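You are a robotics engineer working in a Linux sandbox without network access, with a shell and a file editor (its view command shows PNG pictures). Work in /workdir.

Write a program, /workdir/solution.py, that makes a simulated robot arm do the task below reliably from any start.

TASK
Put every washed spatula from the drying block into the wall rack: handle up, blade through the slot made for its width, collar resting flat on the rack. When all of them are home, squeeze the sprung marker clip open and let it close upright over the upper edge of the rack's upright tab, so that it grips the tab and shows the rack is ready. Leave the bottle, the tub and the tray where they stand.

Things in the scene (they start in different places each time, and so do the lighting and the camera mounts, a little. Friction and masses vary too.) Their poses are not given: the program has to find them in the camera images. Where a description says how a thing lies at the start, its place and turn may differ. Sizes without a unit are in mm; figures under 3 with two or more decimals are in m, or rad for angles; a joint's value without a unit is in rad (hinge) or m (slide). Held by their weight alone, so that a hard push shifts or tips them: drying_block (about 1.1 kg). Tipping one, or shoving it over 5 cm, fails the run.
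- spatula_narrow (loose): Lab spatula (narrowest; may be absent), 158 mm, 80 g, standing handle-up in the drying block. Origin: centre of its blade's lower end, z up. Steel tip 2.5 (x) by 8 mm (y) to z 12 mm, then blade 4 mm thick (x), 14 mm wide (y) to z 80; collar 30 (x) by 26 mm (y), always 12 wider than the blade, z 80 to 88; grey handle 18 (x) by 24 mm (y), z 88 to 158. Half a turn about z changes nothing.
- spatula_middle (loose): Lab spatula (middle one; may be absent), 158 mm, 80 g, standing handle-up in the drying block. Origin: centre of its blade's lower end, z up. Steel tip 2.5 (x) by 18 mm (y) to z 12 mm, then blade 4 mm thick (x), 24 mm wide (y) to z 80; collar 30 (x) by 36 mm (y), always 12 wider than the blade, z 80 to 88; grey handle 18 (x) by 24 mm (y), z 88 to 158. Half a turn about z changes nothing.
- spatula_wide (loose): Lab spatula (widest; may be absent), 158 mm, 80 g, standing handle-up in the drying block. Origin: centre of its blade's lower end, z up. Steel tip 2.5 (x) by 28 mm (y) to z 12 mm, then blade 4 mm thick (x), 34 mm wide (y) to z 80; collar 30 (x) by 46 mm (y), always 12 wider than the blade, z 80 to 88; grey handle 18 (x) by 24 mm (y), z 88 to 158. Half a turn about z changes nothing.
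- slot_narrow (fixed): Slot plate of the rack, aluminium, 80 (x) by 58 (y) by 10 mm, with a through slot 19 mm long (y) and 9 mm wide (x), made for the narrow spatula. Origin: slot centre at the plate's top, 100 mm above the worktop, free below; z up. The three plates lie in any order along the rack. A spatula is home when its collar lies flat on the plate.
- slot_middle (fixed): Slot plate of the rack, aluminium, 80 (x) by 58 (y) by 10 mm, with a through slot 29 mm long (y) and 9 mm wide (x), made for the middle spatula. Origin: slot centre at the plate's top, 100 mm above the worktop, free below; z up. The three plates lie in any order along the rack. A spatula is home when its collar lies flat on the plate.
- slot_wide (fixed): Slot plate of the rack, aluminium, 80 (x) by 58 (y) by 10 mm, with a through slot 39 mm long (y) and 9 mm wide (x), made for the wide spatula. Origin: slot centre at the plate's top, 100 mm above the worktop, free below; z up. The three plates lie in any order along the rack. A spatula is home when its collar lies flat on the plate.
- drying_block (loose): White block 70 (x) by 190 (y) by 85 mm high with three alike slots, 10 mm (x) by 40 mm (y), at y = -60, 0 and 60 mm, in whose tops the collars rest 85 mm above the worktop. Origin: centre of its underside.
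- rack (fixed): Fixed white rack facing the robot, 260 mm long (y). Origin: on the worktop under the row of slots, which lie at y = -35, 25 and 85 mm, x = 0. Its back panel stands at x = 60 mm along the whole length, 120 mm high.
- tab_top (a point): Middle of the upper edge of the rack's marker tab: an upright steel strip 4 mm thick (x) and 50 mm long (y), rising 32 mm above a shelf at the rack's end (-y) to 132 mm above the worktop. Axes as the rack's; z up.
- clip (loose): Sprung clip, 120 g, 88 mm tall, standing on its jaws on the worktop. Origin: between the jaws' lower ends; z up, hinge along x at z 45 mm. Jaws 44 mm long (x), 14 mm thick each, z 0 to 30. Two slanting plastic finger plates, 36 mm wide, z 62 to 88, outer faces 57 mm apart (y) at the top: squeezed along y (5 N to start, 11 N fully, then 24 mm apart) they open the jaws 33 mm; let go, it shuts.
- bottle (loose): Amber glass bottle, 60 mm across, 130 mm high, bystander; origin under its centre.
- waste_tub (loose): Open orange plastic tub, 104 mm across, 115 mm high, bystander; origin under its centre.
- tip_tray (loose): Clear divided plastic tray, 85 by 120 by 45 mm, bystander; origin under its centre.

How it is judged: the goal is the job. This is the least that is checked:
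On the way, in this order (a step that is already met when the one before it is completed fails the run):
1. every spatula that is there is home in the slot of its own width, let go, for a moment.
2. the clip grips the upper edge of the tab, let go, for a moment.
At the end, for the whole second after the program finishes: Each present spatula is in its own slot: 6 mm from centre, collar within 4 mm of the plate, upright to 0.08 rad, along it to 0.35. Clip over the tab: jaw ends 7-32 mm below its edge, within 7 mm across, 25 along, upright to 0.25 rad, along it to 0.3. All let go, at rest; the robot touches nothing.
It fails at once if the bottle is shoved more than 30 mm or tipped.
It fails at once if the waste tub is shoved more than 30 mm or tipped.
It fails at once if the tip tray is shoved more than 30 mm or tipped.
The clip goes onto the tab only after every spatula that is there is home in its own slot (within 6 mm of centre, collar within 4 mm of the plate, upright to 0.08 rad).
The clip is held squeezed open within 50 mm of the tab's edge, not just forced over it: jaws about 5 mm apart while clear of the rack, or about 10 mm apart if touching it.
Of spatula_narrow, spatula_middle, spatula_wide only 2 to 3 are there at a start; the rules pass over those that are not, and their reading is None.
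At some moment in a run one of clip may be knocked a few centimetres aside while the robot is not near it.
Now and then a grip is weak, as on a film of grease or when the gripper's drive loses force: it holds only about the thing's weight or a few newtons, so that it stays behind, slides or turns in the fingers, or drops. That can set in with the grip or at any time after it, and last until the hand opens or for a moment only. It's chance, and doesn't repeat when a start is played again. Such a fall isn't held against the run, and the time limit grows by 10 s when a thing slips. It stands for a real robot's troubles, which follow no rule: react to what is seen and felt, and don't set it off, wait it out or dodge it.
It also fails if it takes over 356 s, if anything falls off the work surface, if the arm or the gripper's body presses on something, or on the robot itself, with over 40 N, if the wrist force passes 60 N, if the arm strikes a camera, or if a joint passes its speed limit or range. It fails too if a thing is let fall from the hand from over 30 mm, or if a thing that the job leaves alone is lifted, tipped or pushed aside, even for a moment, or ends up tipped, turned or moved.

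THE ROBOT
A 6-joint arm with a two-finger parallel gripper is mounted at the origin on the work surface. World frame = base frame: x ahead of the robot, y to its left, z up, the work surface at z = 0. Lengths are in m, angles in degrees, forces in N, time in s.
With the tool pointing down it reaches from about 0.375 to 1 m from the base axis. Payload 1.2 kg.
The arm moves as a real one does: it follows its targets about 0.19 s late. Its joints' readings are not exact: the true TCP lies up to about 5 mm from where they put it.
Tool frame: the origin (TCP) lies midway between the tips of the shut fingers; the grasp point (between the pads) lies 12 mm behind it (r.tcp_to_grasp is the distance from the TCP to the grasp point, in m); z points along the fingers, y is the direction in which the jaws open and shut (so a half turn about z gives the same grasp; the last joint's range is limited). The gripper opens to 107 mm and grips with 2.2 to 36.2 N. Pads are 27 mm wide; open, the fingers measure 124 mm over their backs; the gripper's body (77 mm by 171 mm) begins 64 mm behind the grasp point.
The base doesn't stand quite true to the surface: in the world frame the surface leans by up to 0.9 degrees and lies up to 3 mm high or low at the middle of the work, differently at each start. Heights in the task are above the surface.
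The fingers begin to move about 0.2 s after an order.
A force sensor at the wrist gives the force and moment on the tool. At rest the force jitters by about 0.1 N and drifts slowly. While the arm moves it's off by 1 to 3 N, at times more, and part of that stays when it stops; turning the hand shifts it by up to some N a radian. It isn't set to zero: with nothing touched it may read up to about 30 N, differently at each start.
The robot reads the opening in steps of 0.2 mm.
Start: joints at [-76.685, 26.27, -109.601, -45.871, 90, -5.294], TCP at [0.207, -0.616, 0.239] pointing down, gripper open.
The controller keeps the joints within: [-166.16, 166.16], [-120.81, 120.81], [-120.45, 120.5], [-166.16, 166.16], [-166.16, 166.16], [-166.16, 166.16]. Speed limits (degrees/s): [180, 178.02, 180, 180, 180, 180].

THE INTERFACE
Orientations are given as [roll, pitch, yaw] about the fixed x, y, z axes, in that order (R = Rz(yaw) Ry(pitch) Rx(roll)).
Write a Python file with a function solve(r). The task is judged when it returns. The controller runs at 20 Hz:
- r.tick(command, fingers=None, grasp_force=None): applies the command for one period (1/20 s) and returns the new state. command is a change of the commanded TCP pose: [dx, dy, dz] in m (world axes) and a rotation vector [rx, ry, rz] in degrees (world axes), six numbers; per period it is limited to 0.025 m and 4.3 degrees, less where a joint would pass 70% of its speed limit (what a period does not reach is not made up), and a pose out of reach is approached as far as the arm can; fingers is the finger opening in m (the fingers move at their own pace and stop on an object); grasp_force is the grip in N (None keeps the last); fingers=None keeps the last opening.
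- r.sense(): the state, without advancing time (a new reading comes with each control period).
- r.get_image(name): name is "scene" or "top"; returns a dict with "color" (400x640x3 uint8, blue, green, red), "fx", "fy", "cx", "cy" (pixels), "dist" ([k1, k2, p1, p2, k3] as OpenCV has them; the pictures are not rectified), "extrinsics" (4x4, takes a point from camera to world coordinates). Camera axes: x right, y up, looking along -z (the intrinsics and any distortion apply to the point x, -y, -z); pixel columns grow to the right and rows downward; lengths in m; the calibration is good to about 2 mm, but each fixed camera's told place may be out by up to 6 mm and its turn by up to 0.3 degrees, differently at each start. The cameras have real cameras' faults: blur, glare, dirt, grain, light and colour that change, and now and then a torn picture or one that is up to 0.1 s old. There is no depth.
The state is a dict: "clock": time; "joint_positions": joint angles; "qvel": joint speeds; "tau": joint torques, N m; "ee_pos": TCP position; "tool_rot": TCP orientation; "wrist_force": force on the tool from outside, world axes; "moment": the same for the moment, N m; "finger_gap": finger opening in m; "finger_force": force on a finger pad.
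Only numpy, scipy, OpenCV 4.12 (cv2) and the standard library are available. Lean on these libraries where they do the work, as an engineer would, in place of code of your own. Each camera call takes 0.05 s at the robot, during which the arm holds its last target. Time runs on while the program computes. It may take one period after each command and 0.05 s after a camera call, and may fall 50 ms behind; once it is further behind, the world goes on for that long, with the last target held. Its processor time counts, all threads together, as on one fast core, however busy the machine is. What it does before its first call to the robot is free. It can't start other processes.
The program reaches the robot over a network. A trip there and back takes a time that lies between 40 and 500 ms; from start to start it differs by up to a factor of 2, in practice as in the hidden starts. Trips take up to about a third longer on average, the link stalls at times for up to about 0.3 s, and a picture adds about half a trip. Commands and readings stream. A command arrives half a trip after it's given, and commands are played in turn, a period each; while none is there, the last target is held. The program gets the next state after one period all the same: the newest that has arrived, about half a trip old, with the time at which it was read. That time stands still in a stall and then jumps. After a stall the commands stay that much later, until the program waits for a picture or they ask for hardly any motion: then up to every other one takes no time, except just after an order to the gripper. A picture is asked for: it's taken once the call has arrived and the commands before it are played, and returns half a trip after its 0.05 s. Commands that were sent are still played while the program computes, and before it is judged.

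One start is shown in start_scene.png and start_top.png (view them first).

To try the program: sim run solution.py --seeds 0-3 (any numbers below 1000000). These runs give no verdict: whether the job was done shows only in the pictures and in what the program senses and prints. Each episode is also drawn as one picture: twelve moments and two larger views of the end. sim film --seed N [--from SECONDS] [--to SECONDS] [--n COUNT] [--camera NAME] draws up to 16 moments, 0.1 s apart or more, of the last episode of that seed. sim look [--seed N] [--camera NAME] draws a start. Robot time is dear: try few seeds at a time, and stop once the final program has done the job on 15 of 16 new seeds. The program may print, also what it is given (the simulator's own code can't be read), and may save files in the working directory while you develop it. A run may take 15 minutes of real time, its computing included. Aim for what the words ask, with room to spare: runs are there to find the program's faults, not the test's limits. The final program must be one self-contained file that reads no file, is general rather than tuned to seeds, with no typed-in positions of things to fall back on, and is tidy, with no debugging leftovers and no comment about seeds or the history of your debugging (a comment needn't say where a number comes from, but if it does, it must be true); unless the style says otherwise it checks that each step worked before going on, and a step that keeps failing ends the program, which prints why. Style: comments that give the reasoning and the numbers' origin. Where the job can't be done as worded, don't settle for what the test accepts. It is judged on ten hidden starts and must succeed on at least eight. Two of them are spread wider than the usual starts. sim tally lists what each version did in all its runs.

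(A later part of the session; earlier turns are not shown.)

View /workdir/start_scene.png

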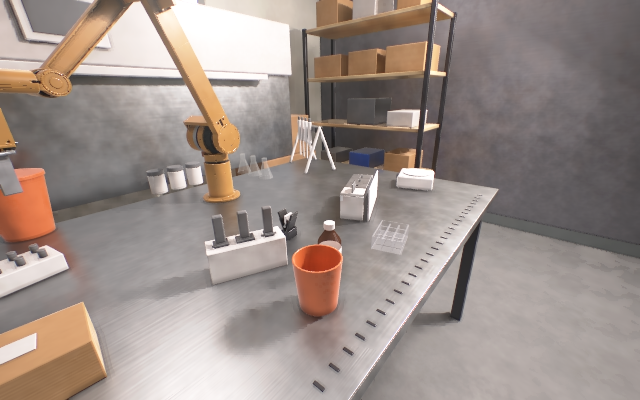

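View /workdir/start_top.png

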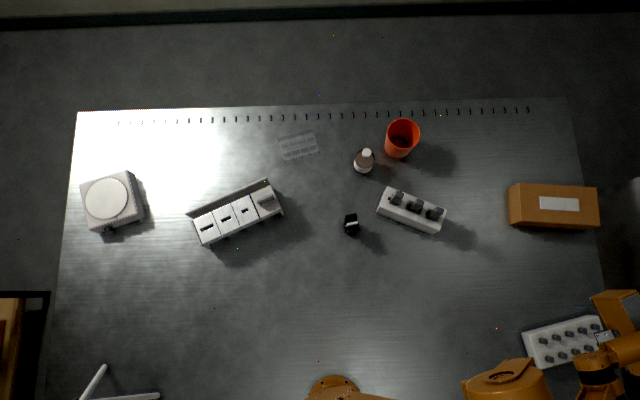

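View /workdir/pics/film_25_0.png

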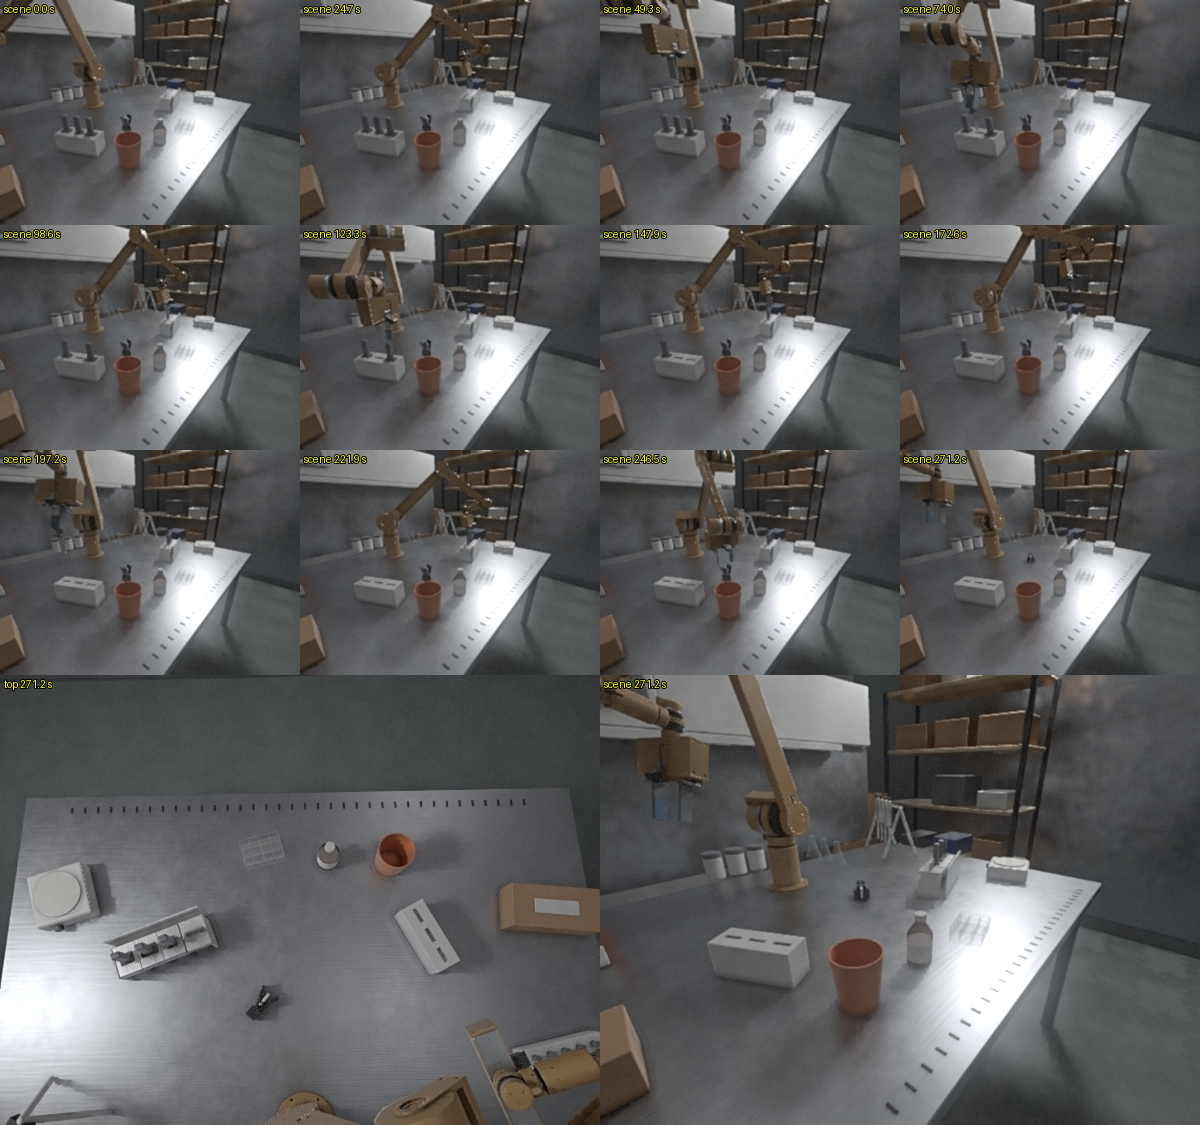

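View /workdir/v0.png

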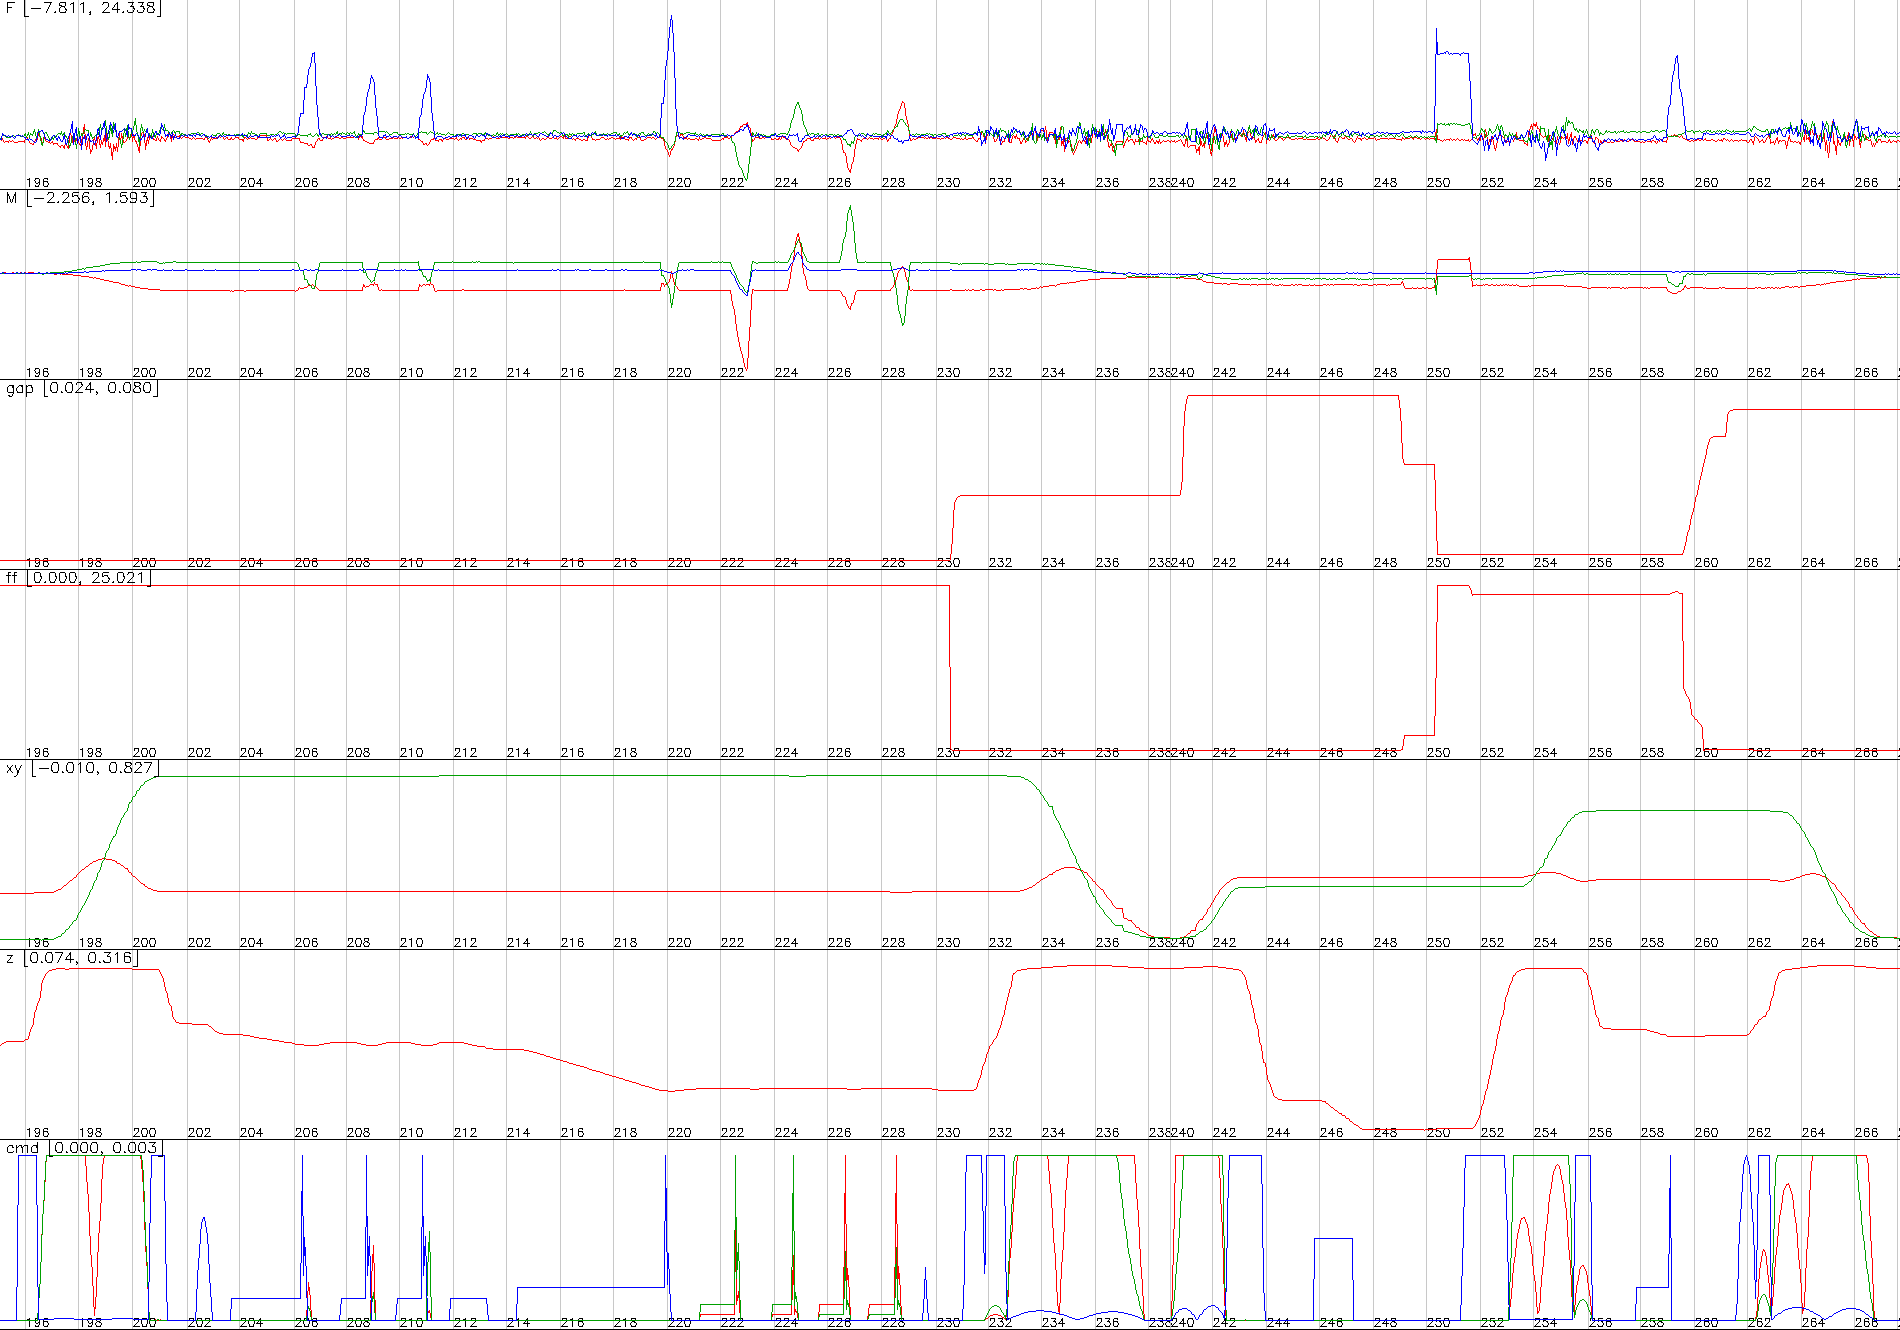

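```bash
cd /workdir; sim film --seed 0 --from 249 --to 263 --n 12 --camera scene
```

```text
picture: /workdir/pics/part_0_0.png
```

View /workdir/pics/part_0_0.png

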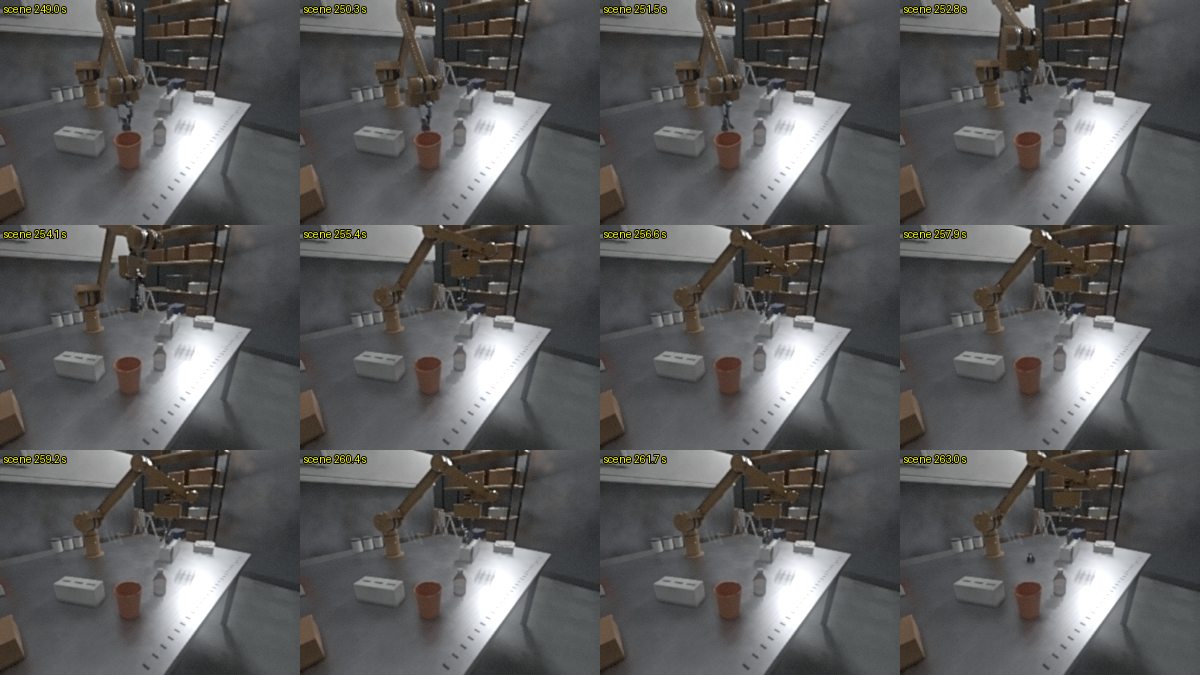

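```bash
cd /workdir; cat > exp_clip.py <<'E'

def _run(self):
    arm=self.arm
    arm.fold_wrist(); self.top=top=arm.look('top',4); arm.trip=.18
    pose,q,s=find_clip(top,None); self.camera_error=np.array([-.0065,-.0084])+np.array([-.0015,.0045]); clip=self.from_camera(pose,.07,.002)
    def rep(n,pic=True):
        f=arm.tare()-zero; print(n,round(arm.reading('finger_gap')*1e3,1),round(arm.reading('finger_force'),1),f.round(1),(arm.reading('moment',4)-m0).round(3))
        if pic: arm.look('scene',3)
    show=np.array([.56,-.36,.2]); sy=-.41
    for trial in range(2):
        arm.fingers(.08,wait=False); self.arrive(clip.at(0,0,.115),hand(clip.yaw),clip.axis(0)); self.lower(clip.at(0,0,.072 if trial==0 else .062),'clip')
        zero=arm.tare(); m0=arm.reading('moment',4); p=arm.pos.copy()
        arm.pinch(.05); rep('pinch')
        if trial==0:
            for g in (50,44,38,32,28,26,24,20):
                arm.fingers(g*MM,25); rep('g%d'%g,g in(44,32,20)); 
                f=(arm.reading('wrist_force',3)-zero)[2]
                if f>1: arm.move(arm.pos+UP*f/6000)
        else:
            arm.fingers(.046,25); rep('half'); arm.move(arm.pos+UP*.008); arm.fingers(0,25); rep('full')
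        arm.move(p+UP*.15); rep('up'); self.back=None
        arm.travel(show+UP*.04,hand(sy,.15)); rep('show')
        arm.travel(p+UP*.15,hand(clip.yaw)); arm.move(p+UP*.015); print(arm.feel(p-UP*.005,.008,1.5,arm.tare())-p)
        for g in np.arange(.026,.07,.002): arm.fingers(g,wait=False)
        rep('released'); arm.move(p+UP*.15)
Job.run=_run
E
cat > goexp.sh <<'E'
#!/bin/bash
cd /workdir; cat part_head.py part_vision.py part_arm.py part_job.py $1 devtail.py > exprun.py
sim run exprun.py --seeds $2 > out.txt 2>&1; mv $(grep -o 'data/r[0-9]*.pkl' out.txt | tail -1) data/runx.pkl; cat out.txt
E
chmod +x goexp.sh; ./goexp.sh exp_clip.py 0; python3 - <<'E'
from dev import *
L,I=pickle.load(open('data/runx.pkl','rb')); S=[x for x in I if x[1]=='scene']; A=[]
for i in range(0,len(S),3):
    t=S[i][0]; s=min(L,key=lambda s:abs(s['clock']-t)); c=S[i][2]; im=np.mean([x[2]['color'] for x in S[i:i+3]],0)
    u,v=proj(c,s['ee_pos']-[0,0,.02]).round().astype(int); a=im[v-36:v+36,u-28:u+28]
    A.append(cv2.resize((255*(a/a.max())**.7).astype(np.uint8),None,fx=5,fy=5,interpolation=2))
A+=[A[0]*0]*(14-len(A))
cv2.imwrite('v0.png',np.vstack([np.hstack(A[:7]),np.hstack(A[7:14])]))
E
```

View /workdir/v0.png

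```text
seed 0: ran (83.57 s)
  peaks (forces smoothed over 0.04 s; joint_speed as a share of its limit): {'wrist_N': 21.45, 'joint_speed': 0.37}
  printed:
    pinch 56.3 2.2 [-0.3 -0.2  0.2] [-0.077  0.02  -0.003]
    g50 50.1 4.1 [ 0.2  0.3 -0.9] [ 0.005 -0.004 -0.003]
    g44 44.2 5.8 [0.7 0.4 3.2] [ 0.067 -0.121 -0.001]
    g38 38.0 6.8 [0.3 1.4 6.3] [ 0.32  -0.046 -0.001]
    g32 32.1 9.5 [-0.3  1.4  5.2] [ 0.293  0.071 -0.002]
    g28 28.2 8.9 [-0.2  0.5  0.5] [ 0.06   0.007 -0.001]
    g26 26.4 13.2 [-0.1  0.3 -0.3] [ 0.032  0.018 -0.005]
    g24 25.7 23.6 [-0.   0.1 -0.1] [-0.011  0.032 -0.003]
    g20 25.7 23.6 [-0.1  0.1 -0.1] [-0.01   0.027 -0.   ]
    up 25.7 23.6 [-0.2  0.1 -1.2] [-0.011  0.009 -0.004]
    show 25.7 23.6 [-0.3  0.4 -1.1] [0.07  0.158 0.011]
    [-0.00006686  0.0000292   0.00238807]
    released 69.9 0.0 [-0.1  0.1  0.2] [ 0.004  0.001 -0.004]
    pinch 55.6 2.2 [ 0.1 -0.1  0.3] [-0.072  0.006  0.   ]
    half 46.2 4.5 [ 0.2  0.  -1.2] [-0.006 -0.001  0.003]
    full 26.2 24.8 [ 0.1  0.1 -1.3] [-0.006  0.002  0.001]
    up 26.2 24.8 [ 0.3  0.2 -1.3] [-0.004 -0.     0.003]
    show 26.2 24.8 [ 0.   0.2 -0.9] [0.06  0.161 0.016]
    [-0.00007423  0.00005096  0.00237474]
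    released 69.9 0.0 [-0.   0.2  0.1] [ 0.004  0.002 -0.001]
    LOG data/r1799226542322.pkl
seed 0 drawn, picture: /workdir/pics/film_26_0.png
1 run
```

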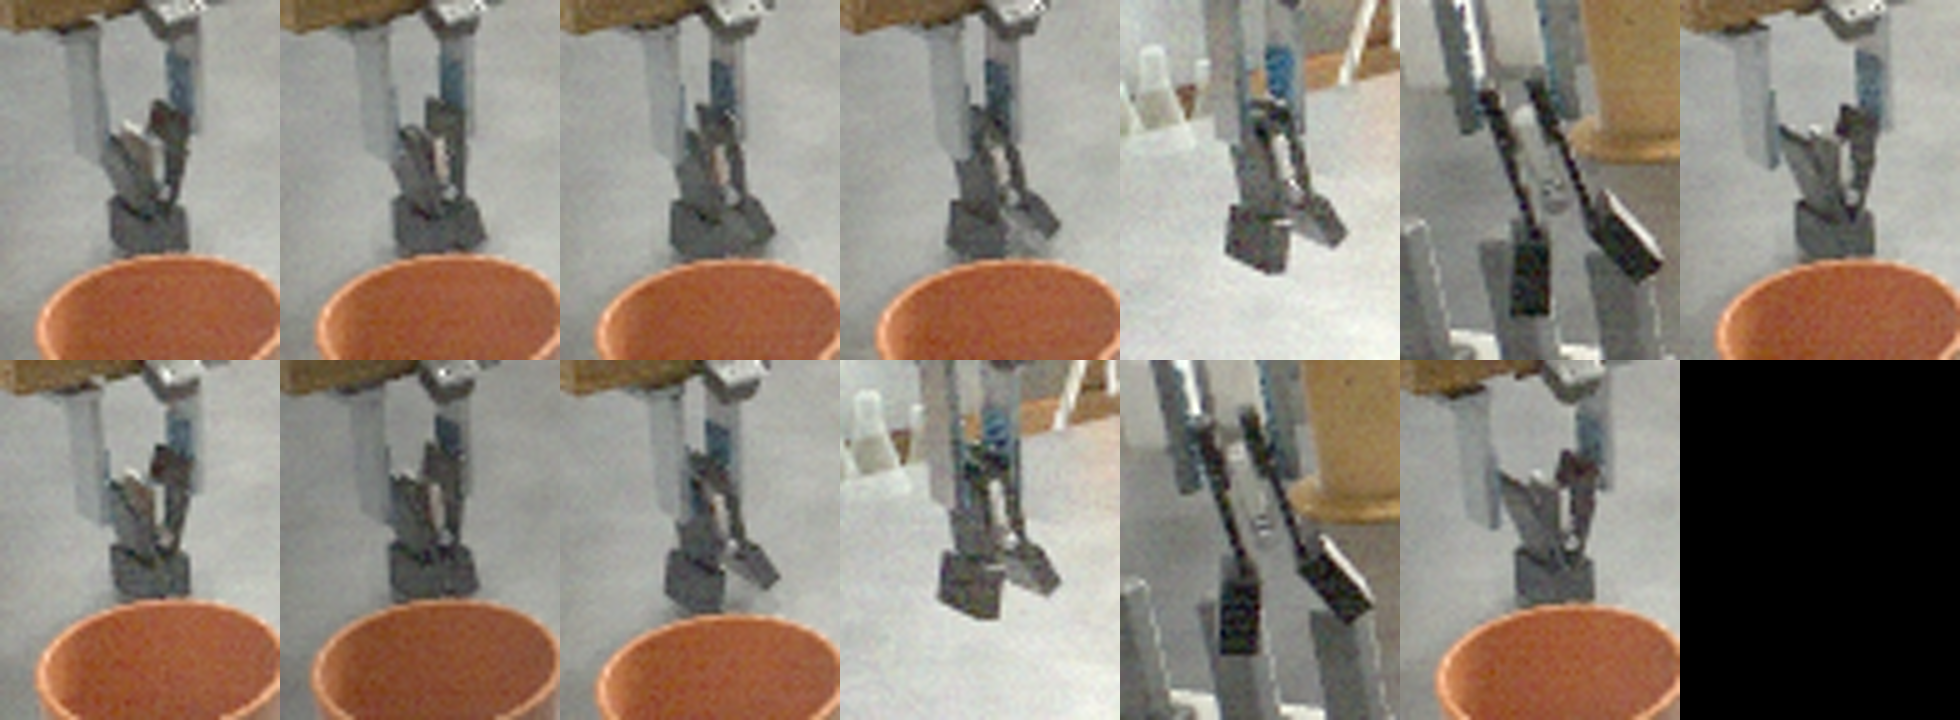

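```bash
cd /workdir; cat > exp_clip.py <<'E'

def _run(self):
    arm=self.arm
    arm.fold_wrist(); self.top=top=arm.look('top',4); arm.trip=.18
    pose,q,s=find_clip(top,None); self.camera_error=np.array([-.0065,-.0084])+np.array([-.0015,.0045]); clip=self.from_camera(pose,.07,.002)
    def rep(n,pic=True):
        f=arm.tare()-zero; print(n,round(arm.reading('finger_gap')*1e3,1),round(arm.reading('finger_force'),1),f.round(1),(arm.reading('moment',10)-m0).round(3))
        if pic: arm.look('scene',3)
    show=np.array([.56,-.36,.2]); sy=-.41
    for trial in range(3):
        arm.fingers(.08,wait=False); self.arrive(clip.at(0,0,.115),hand(clip.yaw),clip.axis(0)); self.lower(clip.at(0,0,[.054,.066,.054][trial]),'clip')
        for k in range(3):
            zero=arm.tare(); m0=arm.reading('moment',6); rec=[]
            for g in np.r_[np.arange(72,55,-1),[55]*12]:
                arm.step(fingers=g*MM,grasp_force=2.2); rec.append((arm.reading('finger_gap')*1e3,(arm.reading('moment')-m0)@clip.axis(0),arm.reading('finger_force')))
            rec=np.array(rec)
            if trial==0: print(rec[7:].round(2).T)
            i=np.flatnonzero(abs(rec[:,1])>.025); off=np.sign(rec[i[0],1])*(rec[i[0],0]-57)/2 if len(i) else 0
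            print('off',off); arm.fingers(.072)
            arm.move(arm.pos+clip.axis(1)*off*MM)
            if abs(off)<.7: break
        if trial==2: arm.move(arm.pos+clip.axis(1)*.003)
        p=arm.pos.copy()
        for g in np.arange(66,46,-1.5): arm.step(fingers=g*MM,grasp_force=25)
        rep('half',0); arm.move(arm.pos+UP*.008); arm.fingers(0,25); rep('full',0); arm.fingers(0,36); rep('36',0);arm.fingers(0,14); rep('14',0);arm.fingers(0,25)
        arm.move(p+UP*.15); rep('up',0); self.back=None
        arm.travel(show+UP*.04,hand(sy,.15)); rep('show')
        arm.travel(p+UP*.15,hand(clip.yaw)); arm.move(p+UP*.015); print(arm.feel(p-UP*.005,.008,1.5,arm.tare())-p)
        for g in np.arange(.026,.07,.002): arm.fingers(g,wait=False)
        rep('released',0); arm.move(p+UP*.15)
Job.run=_run
E
cat > sh.py <<'E'
from dev import *
L,I=pickle.load(open('data/runx.pkl','rb')); S=[x for x in I if x[1]=='scene']; A=[]
for i in range(0,len(S),3):
    t=S[i][0]; s=min(L,key=lambda s:abs(s['clock']-t)); c=S[i][2]; im=np.mean([x[2]['color'] for x in S[i:i+3]],0)
    u,v=proj(c,s['ee_pos']-[0,0,.01]).round().astype(int); a=im[v-40:v+40,u-28:u+28]
    A.append(cv2.resize((255*(a/a.max())**.7).astype(np.uint8),None,fx=8,fy=8,interpolation=2))
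cv2.imwrite('v0.png',np.hstack(A))
E
./goexp.sh exp_clip.py 0; python3 sh.py
```

View /workdir/v0.png

```text
seed 0: ran (107.39 s)
  peaks (forces smoothed over 0.04 s; joint_speed as a share of its limit): {'wrist_N': 15.77, 'joint_speed': 0.37}
  printed:
    [[80.03 76.08 72.62 71.14 70.64 69.41 67.68 66.94 65.7  64.71 63.73 62.74 62.   61.01 59.53 58.79 57.55 56.56 55.82 55.58 55.58 55.58]
     [-0.   -0.   -0.    0.01 -0.    0.   -0.   -0.   -0.   -0.   -0.   -0.    0.04  0.04  0.02  0.03  0.03  0.03  0.05 -0.01 -0.01 -0.01]
     [ 0.    0.    0.    0.    0.    0.    0.    0.    0.    0.    0.    0.    0.11  0.1   0.07  0.12  0.09  0.09  0.14  2.2   2.2   2.2 ]]
    off 2.4985
    [[71.88 71.88 71.38 70.89 69.41 68.67 67.68 66.69 65.46 64.47 63.97 62.98 62.   60.52 59.53 58.54 57.55 56.81 55.58 55.58 55.58 55.58]
     [-0.01  0.    0.    0.   -0.   -0.01 -0.    0.   -0.01 -0.01  0.   -0.   -0.   -0.05 -0.01 -0.04 -0.05 -0.01  0.01  0.01  0.02  0.01]
     [ 0.    0.    0.    0.    0.    0.    0.    0.    0.    0.    0.    0.    0.    0.13  0.03  0.11  0.12  0.03  1.93  2.2   2.2   2.2 ]]
    off -1.7575000000000003
    [[71.88 71.38 71.14 70.15 69.16 68.67 67.68 66.2  64.96 63.97 62.98 62.   61.26 60.02 59.28 58.54 57.55 56.56 56.56 56.56 56.56 56.56]
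     [ 0.    0.    0.    0.   -0.    0.    0.    0.    0.    0.01 -0.01 -0.   -0.   -0.01  0.02  0.02  0.02  0.03  0.03  0.03  0.03  0.03]
     [ 0.    0.    0.    0.    0.    0.    0.    0.    0.    0.    0.    0.    0.    0.    0.05  0.07  0.07  0.1   0.1   0.1   0.1   0.1 ]]
    off -0.21850000000000236
    half 46.7 8.7 [-0.2  0.1 12.9] [ 0.066 -0.004 -0.   ]
    full 23.7 24.9 [-0.2 -0.2 -1.1] [0.016 0.007 0.001]
    36 23.5 35.9 [-0.1  0.  -1.2] [0.003 0.006 0.001]
    14 24.2 13.9 [-0.2 -0.1 -1.3] [ 0.003  0.005 -0.001]
    up 23.7 24.9 [ 0.1 -0.1 -1.2] [ 0.005 -0.001  0.002]
    show 23.7 24.9 [-0.4 -0.2 -0.9] [0.064 0.158 0.012]
    [-0.0000836   0.00003829  0.00413597]
    released 69.9 0.0 [-0.1 -0.3  0.2] [-0.004  0.001 -0.   ]
    off 0.09499999999999886
    half 46.7 6.9 [-0.1 -0.  11.7] [-0.068 -0.038 -0.019]
    full 24.2 24.4 [-0.1  0.  -1.1] [ 0.009  0.002 -0.001]
    36 23.7 35.2 [-0.1  0.2 -1. ] [ 0.011  0.004 -0.003]
    14 24.2 13.9 [-0.2  0.3 -1. ] [ 0.014 -0.001 -0.001]
    up 23.7 24.8 [ 0.1  0.2 -1.1] [ 0.014  0.002 -0.   ]
    show 23.7 24.8 [-0.   0.1 -0.8] [0.078 0.152 0.015]
    [-0.00006572  0.00003228  0.00362001]
    released 69.9 0.0 [-0.2  0.   0.3] [0.01  0.002 0.002]
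    off 0.2754999999999974
    half 46.7 9.5 [ 0.1  0.6 15.3] [ 0.12  -0.036  0.004]
    full 24.0 24.7 [-0.1 -0.2 -1.7] [ 0.005  0.002 -0.   ]
    36 23.5 35.7 [-0.3  0.1 -1.9] [ 0.006  0.007 -0.003]
    14 24.0 14.0 [-0.1  0.  -1.8] [0.007 0.005 0.   ]
    up 23.7 24.9 [-0.2  0.  -1.8] [ 0.01   0.006 -0.001]
    show 23.7 24.9 [-0.3  0.2 -1.6] [0.078 0.153 0.015]
    [-0.00014221  0.00006972  0.00419061]
    released 69.9 0.0 [-0.1  0.1 -0.3] [ 0.001 -0.    -0.001]
    LOG data/r1799226659790.pkl
seed 0 drawn, picture: /workdir/pics/film_27_0.png
1 run
```

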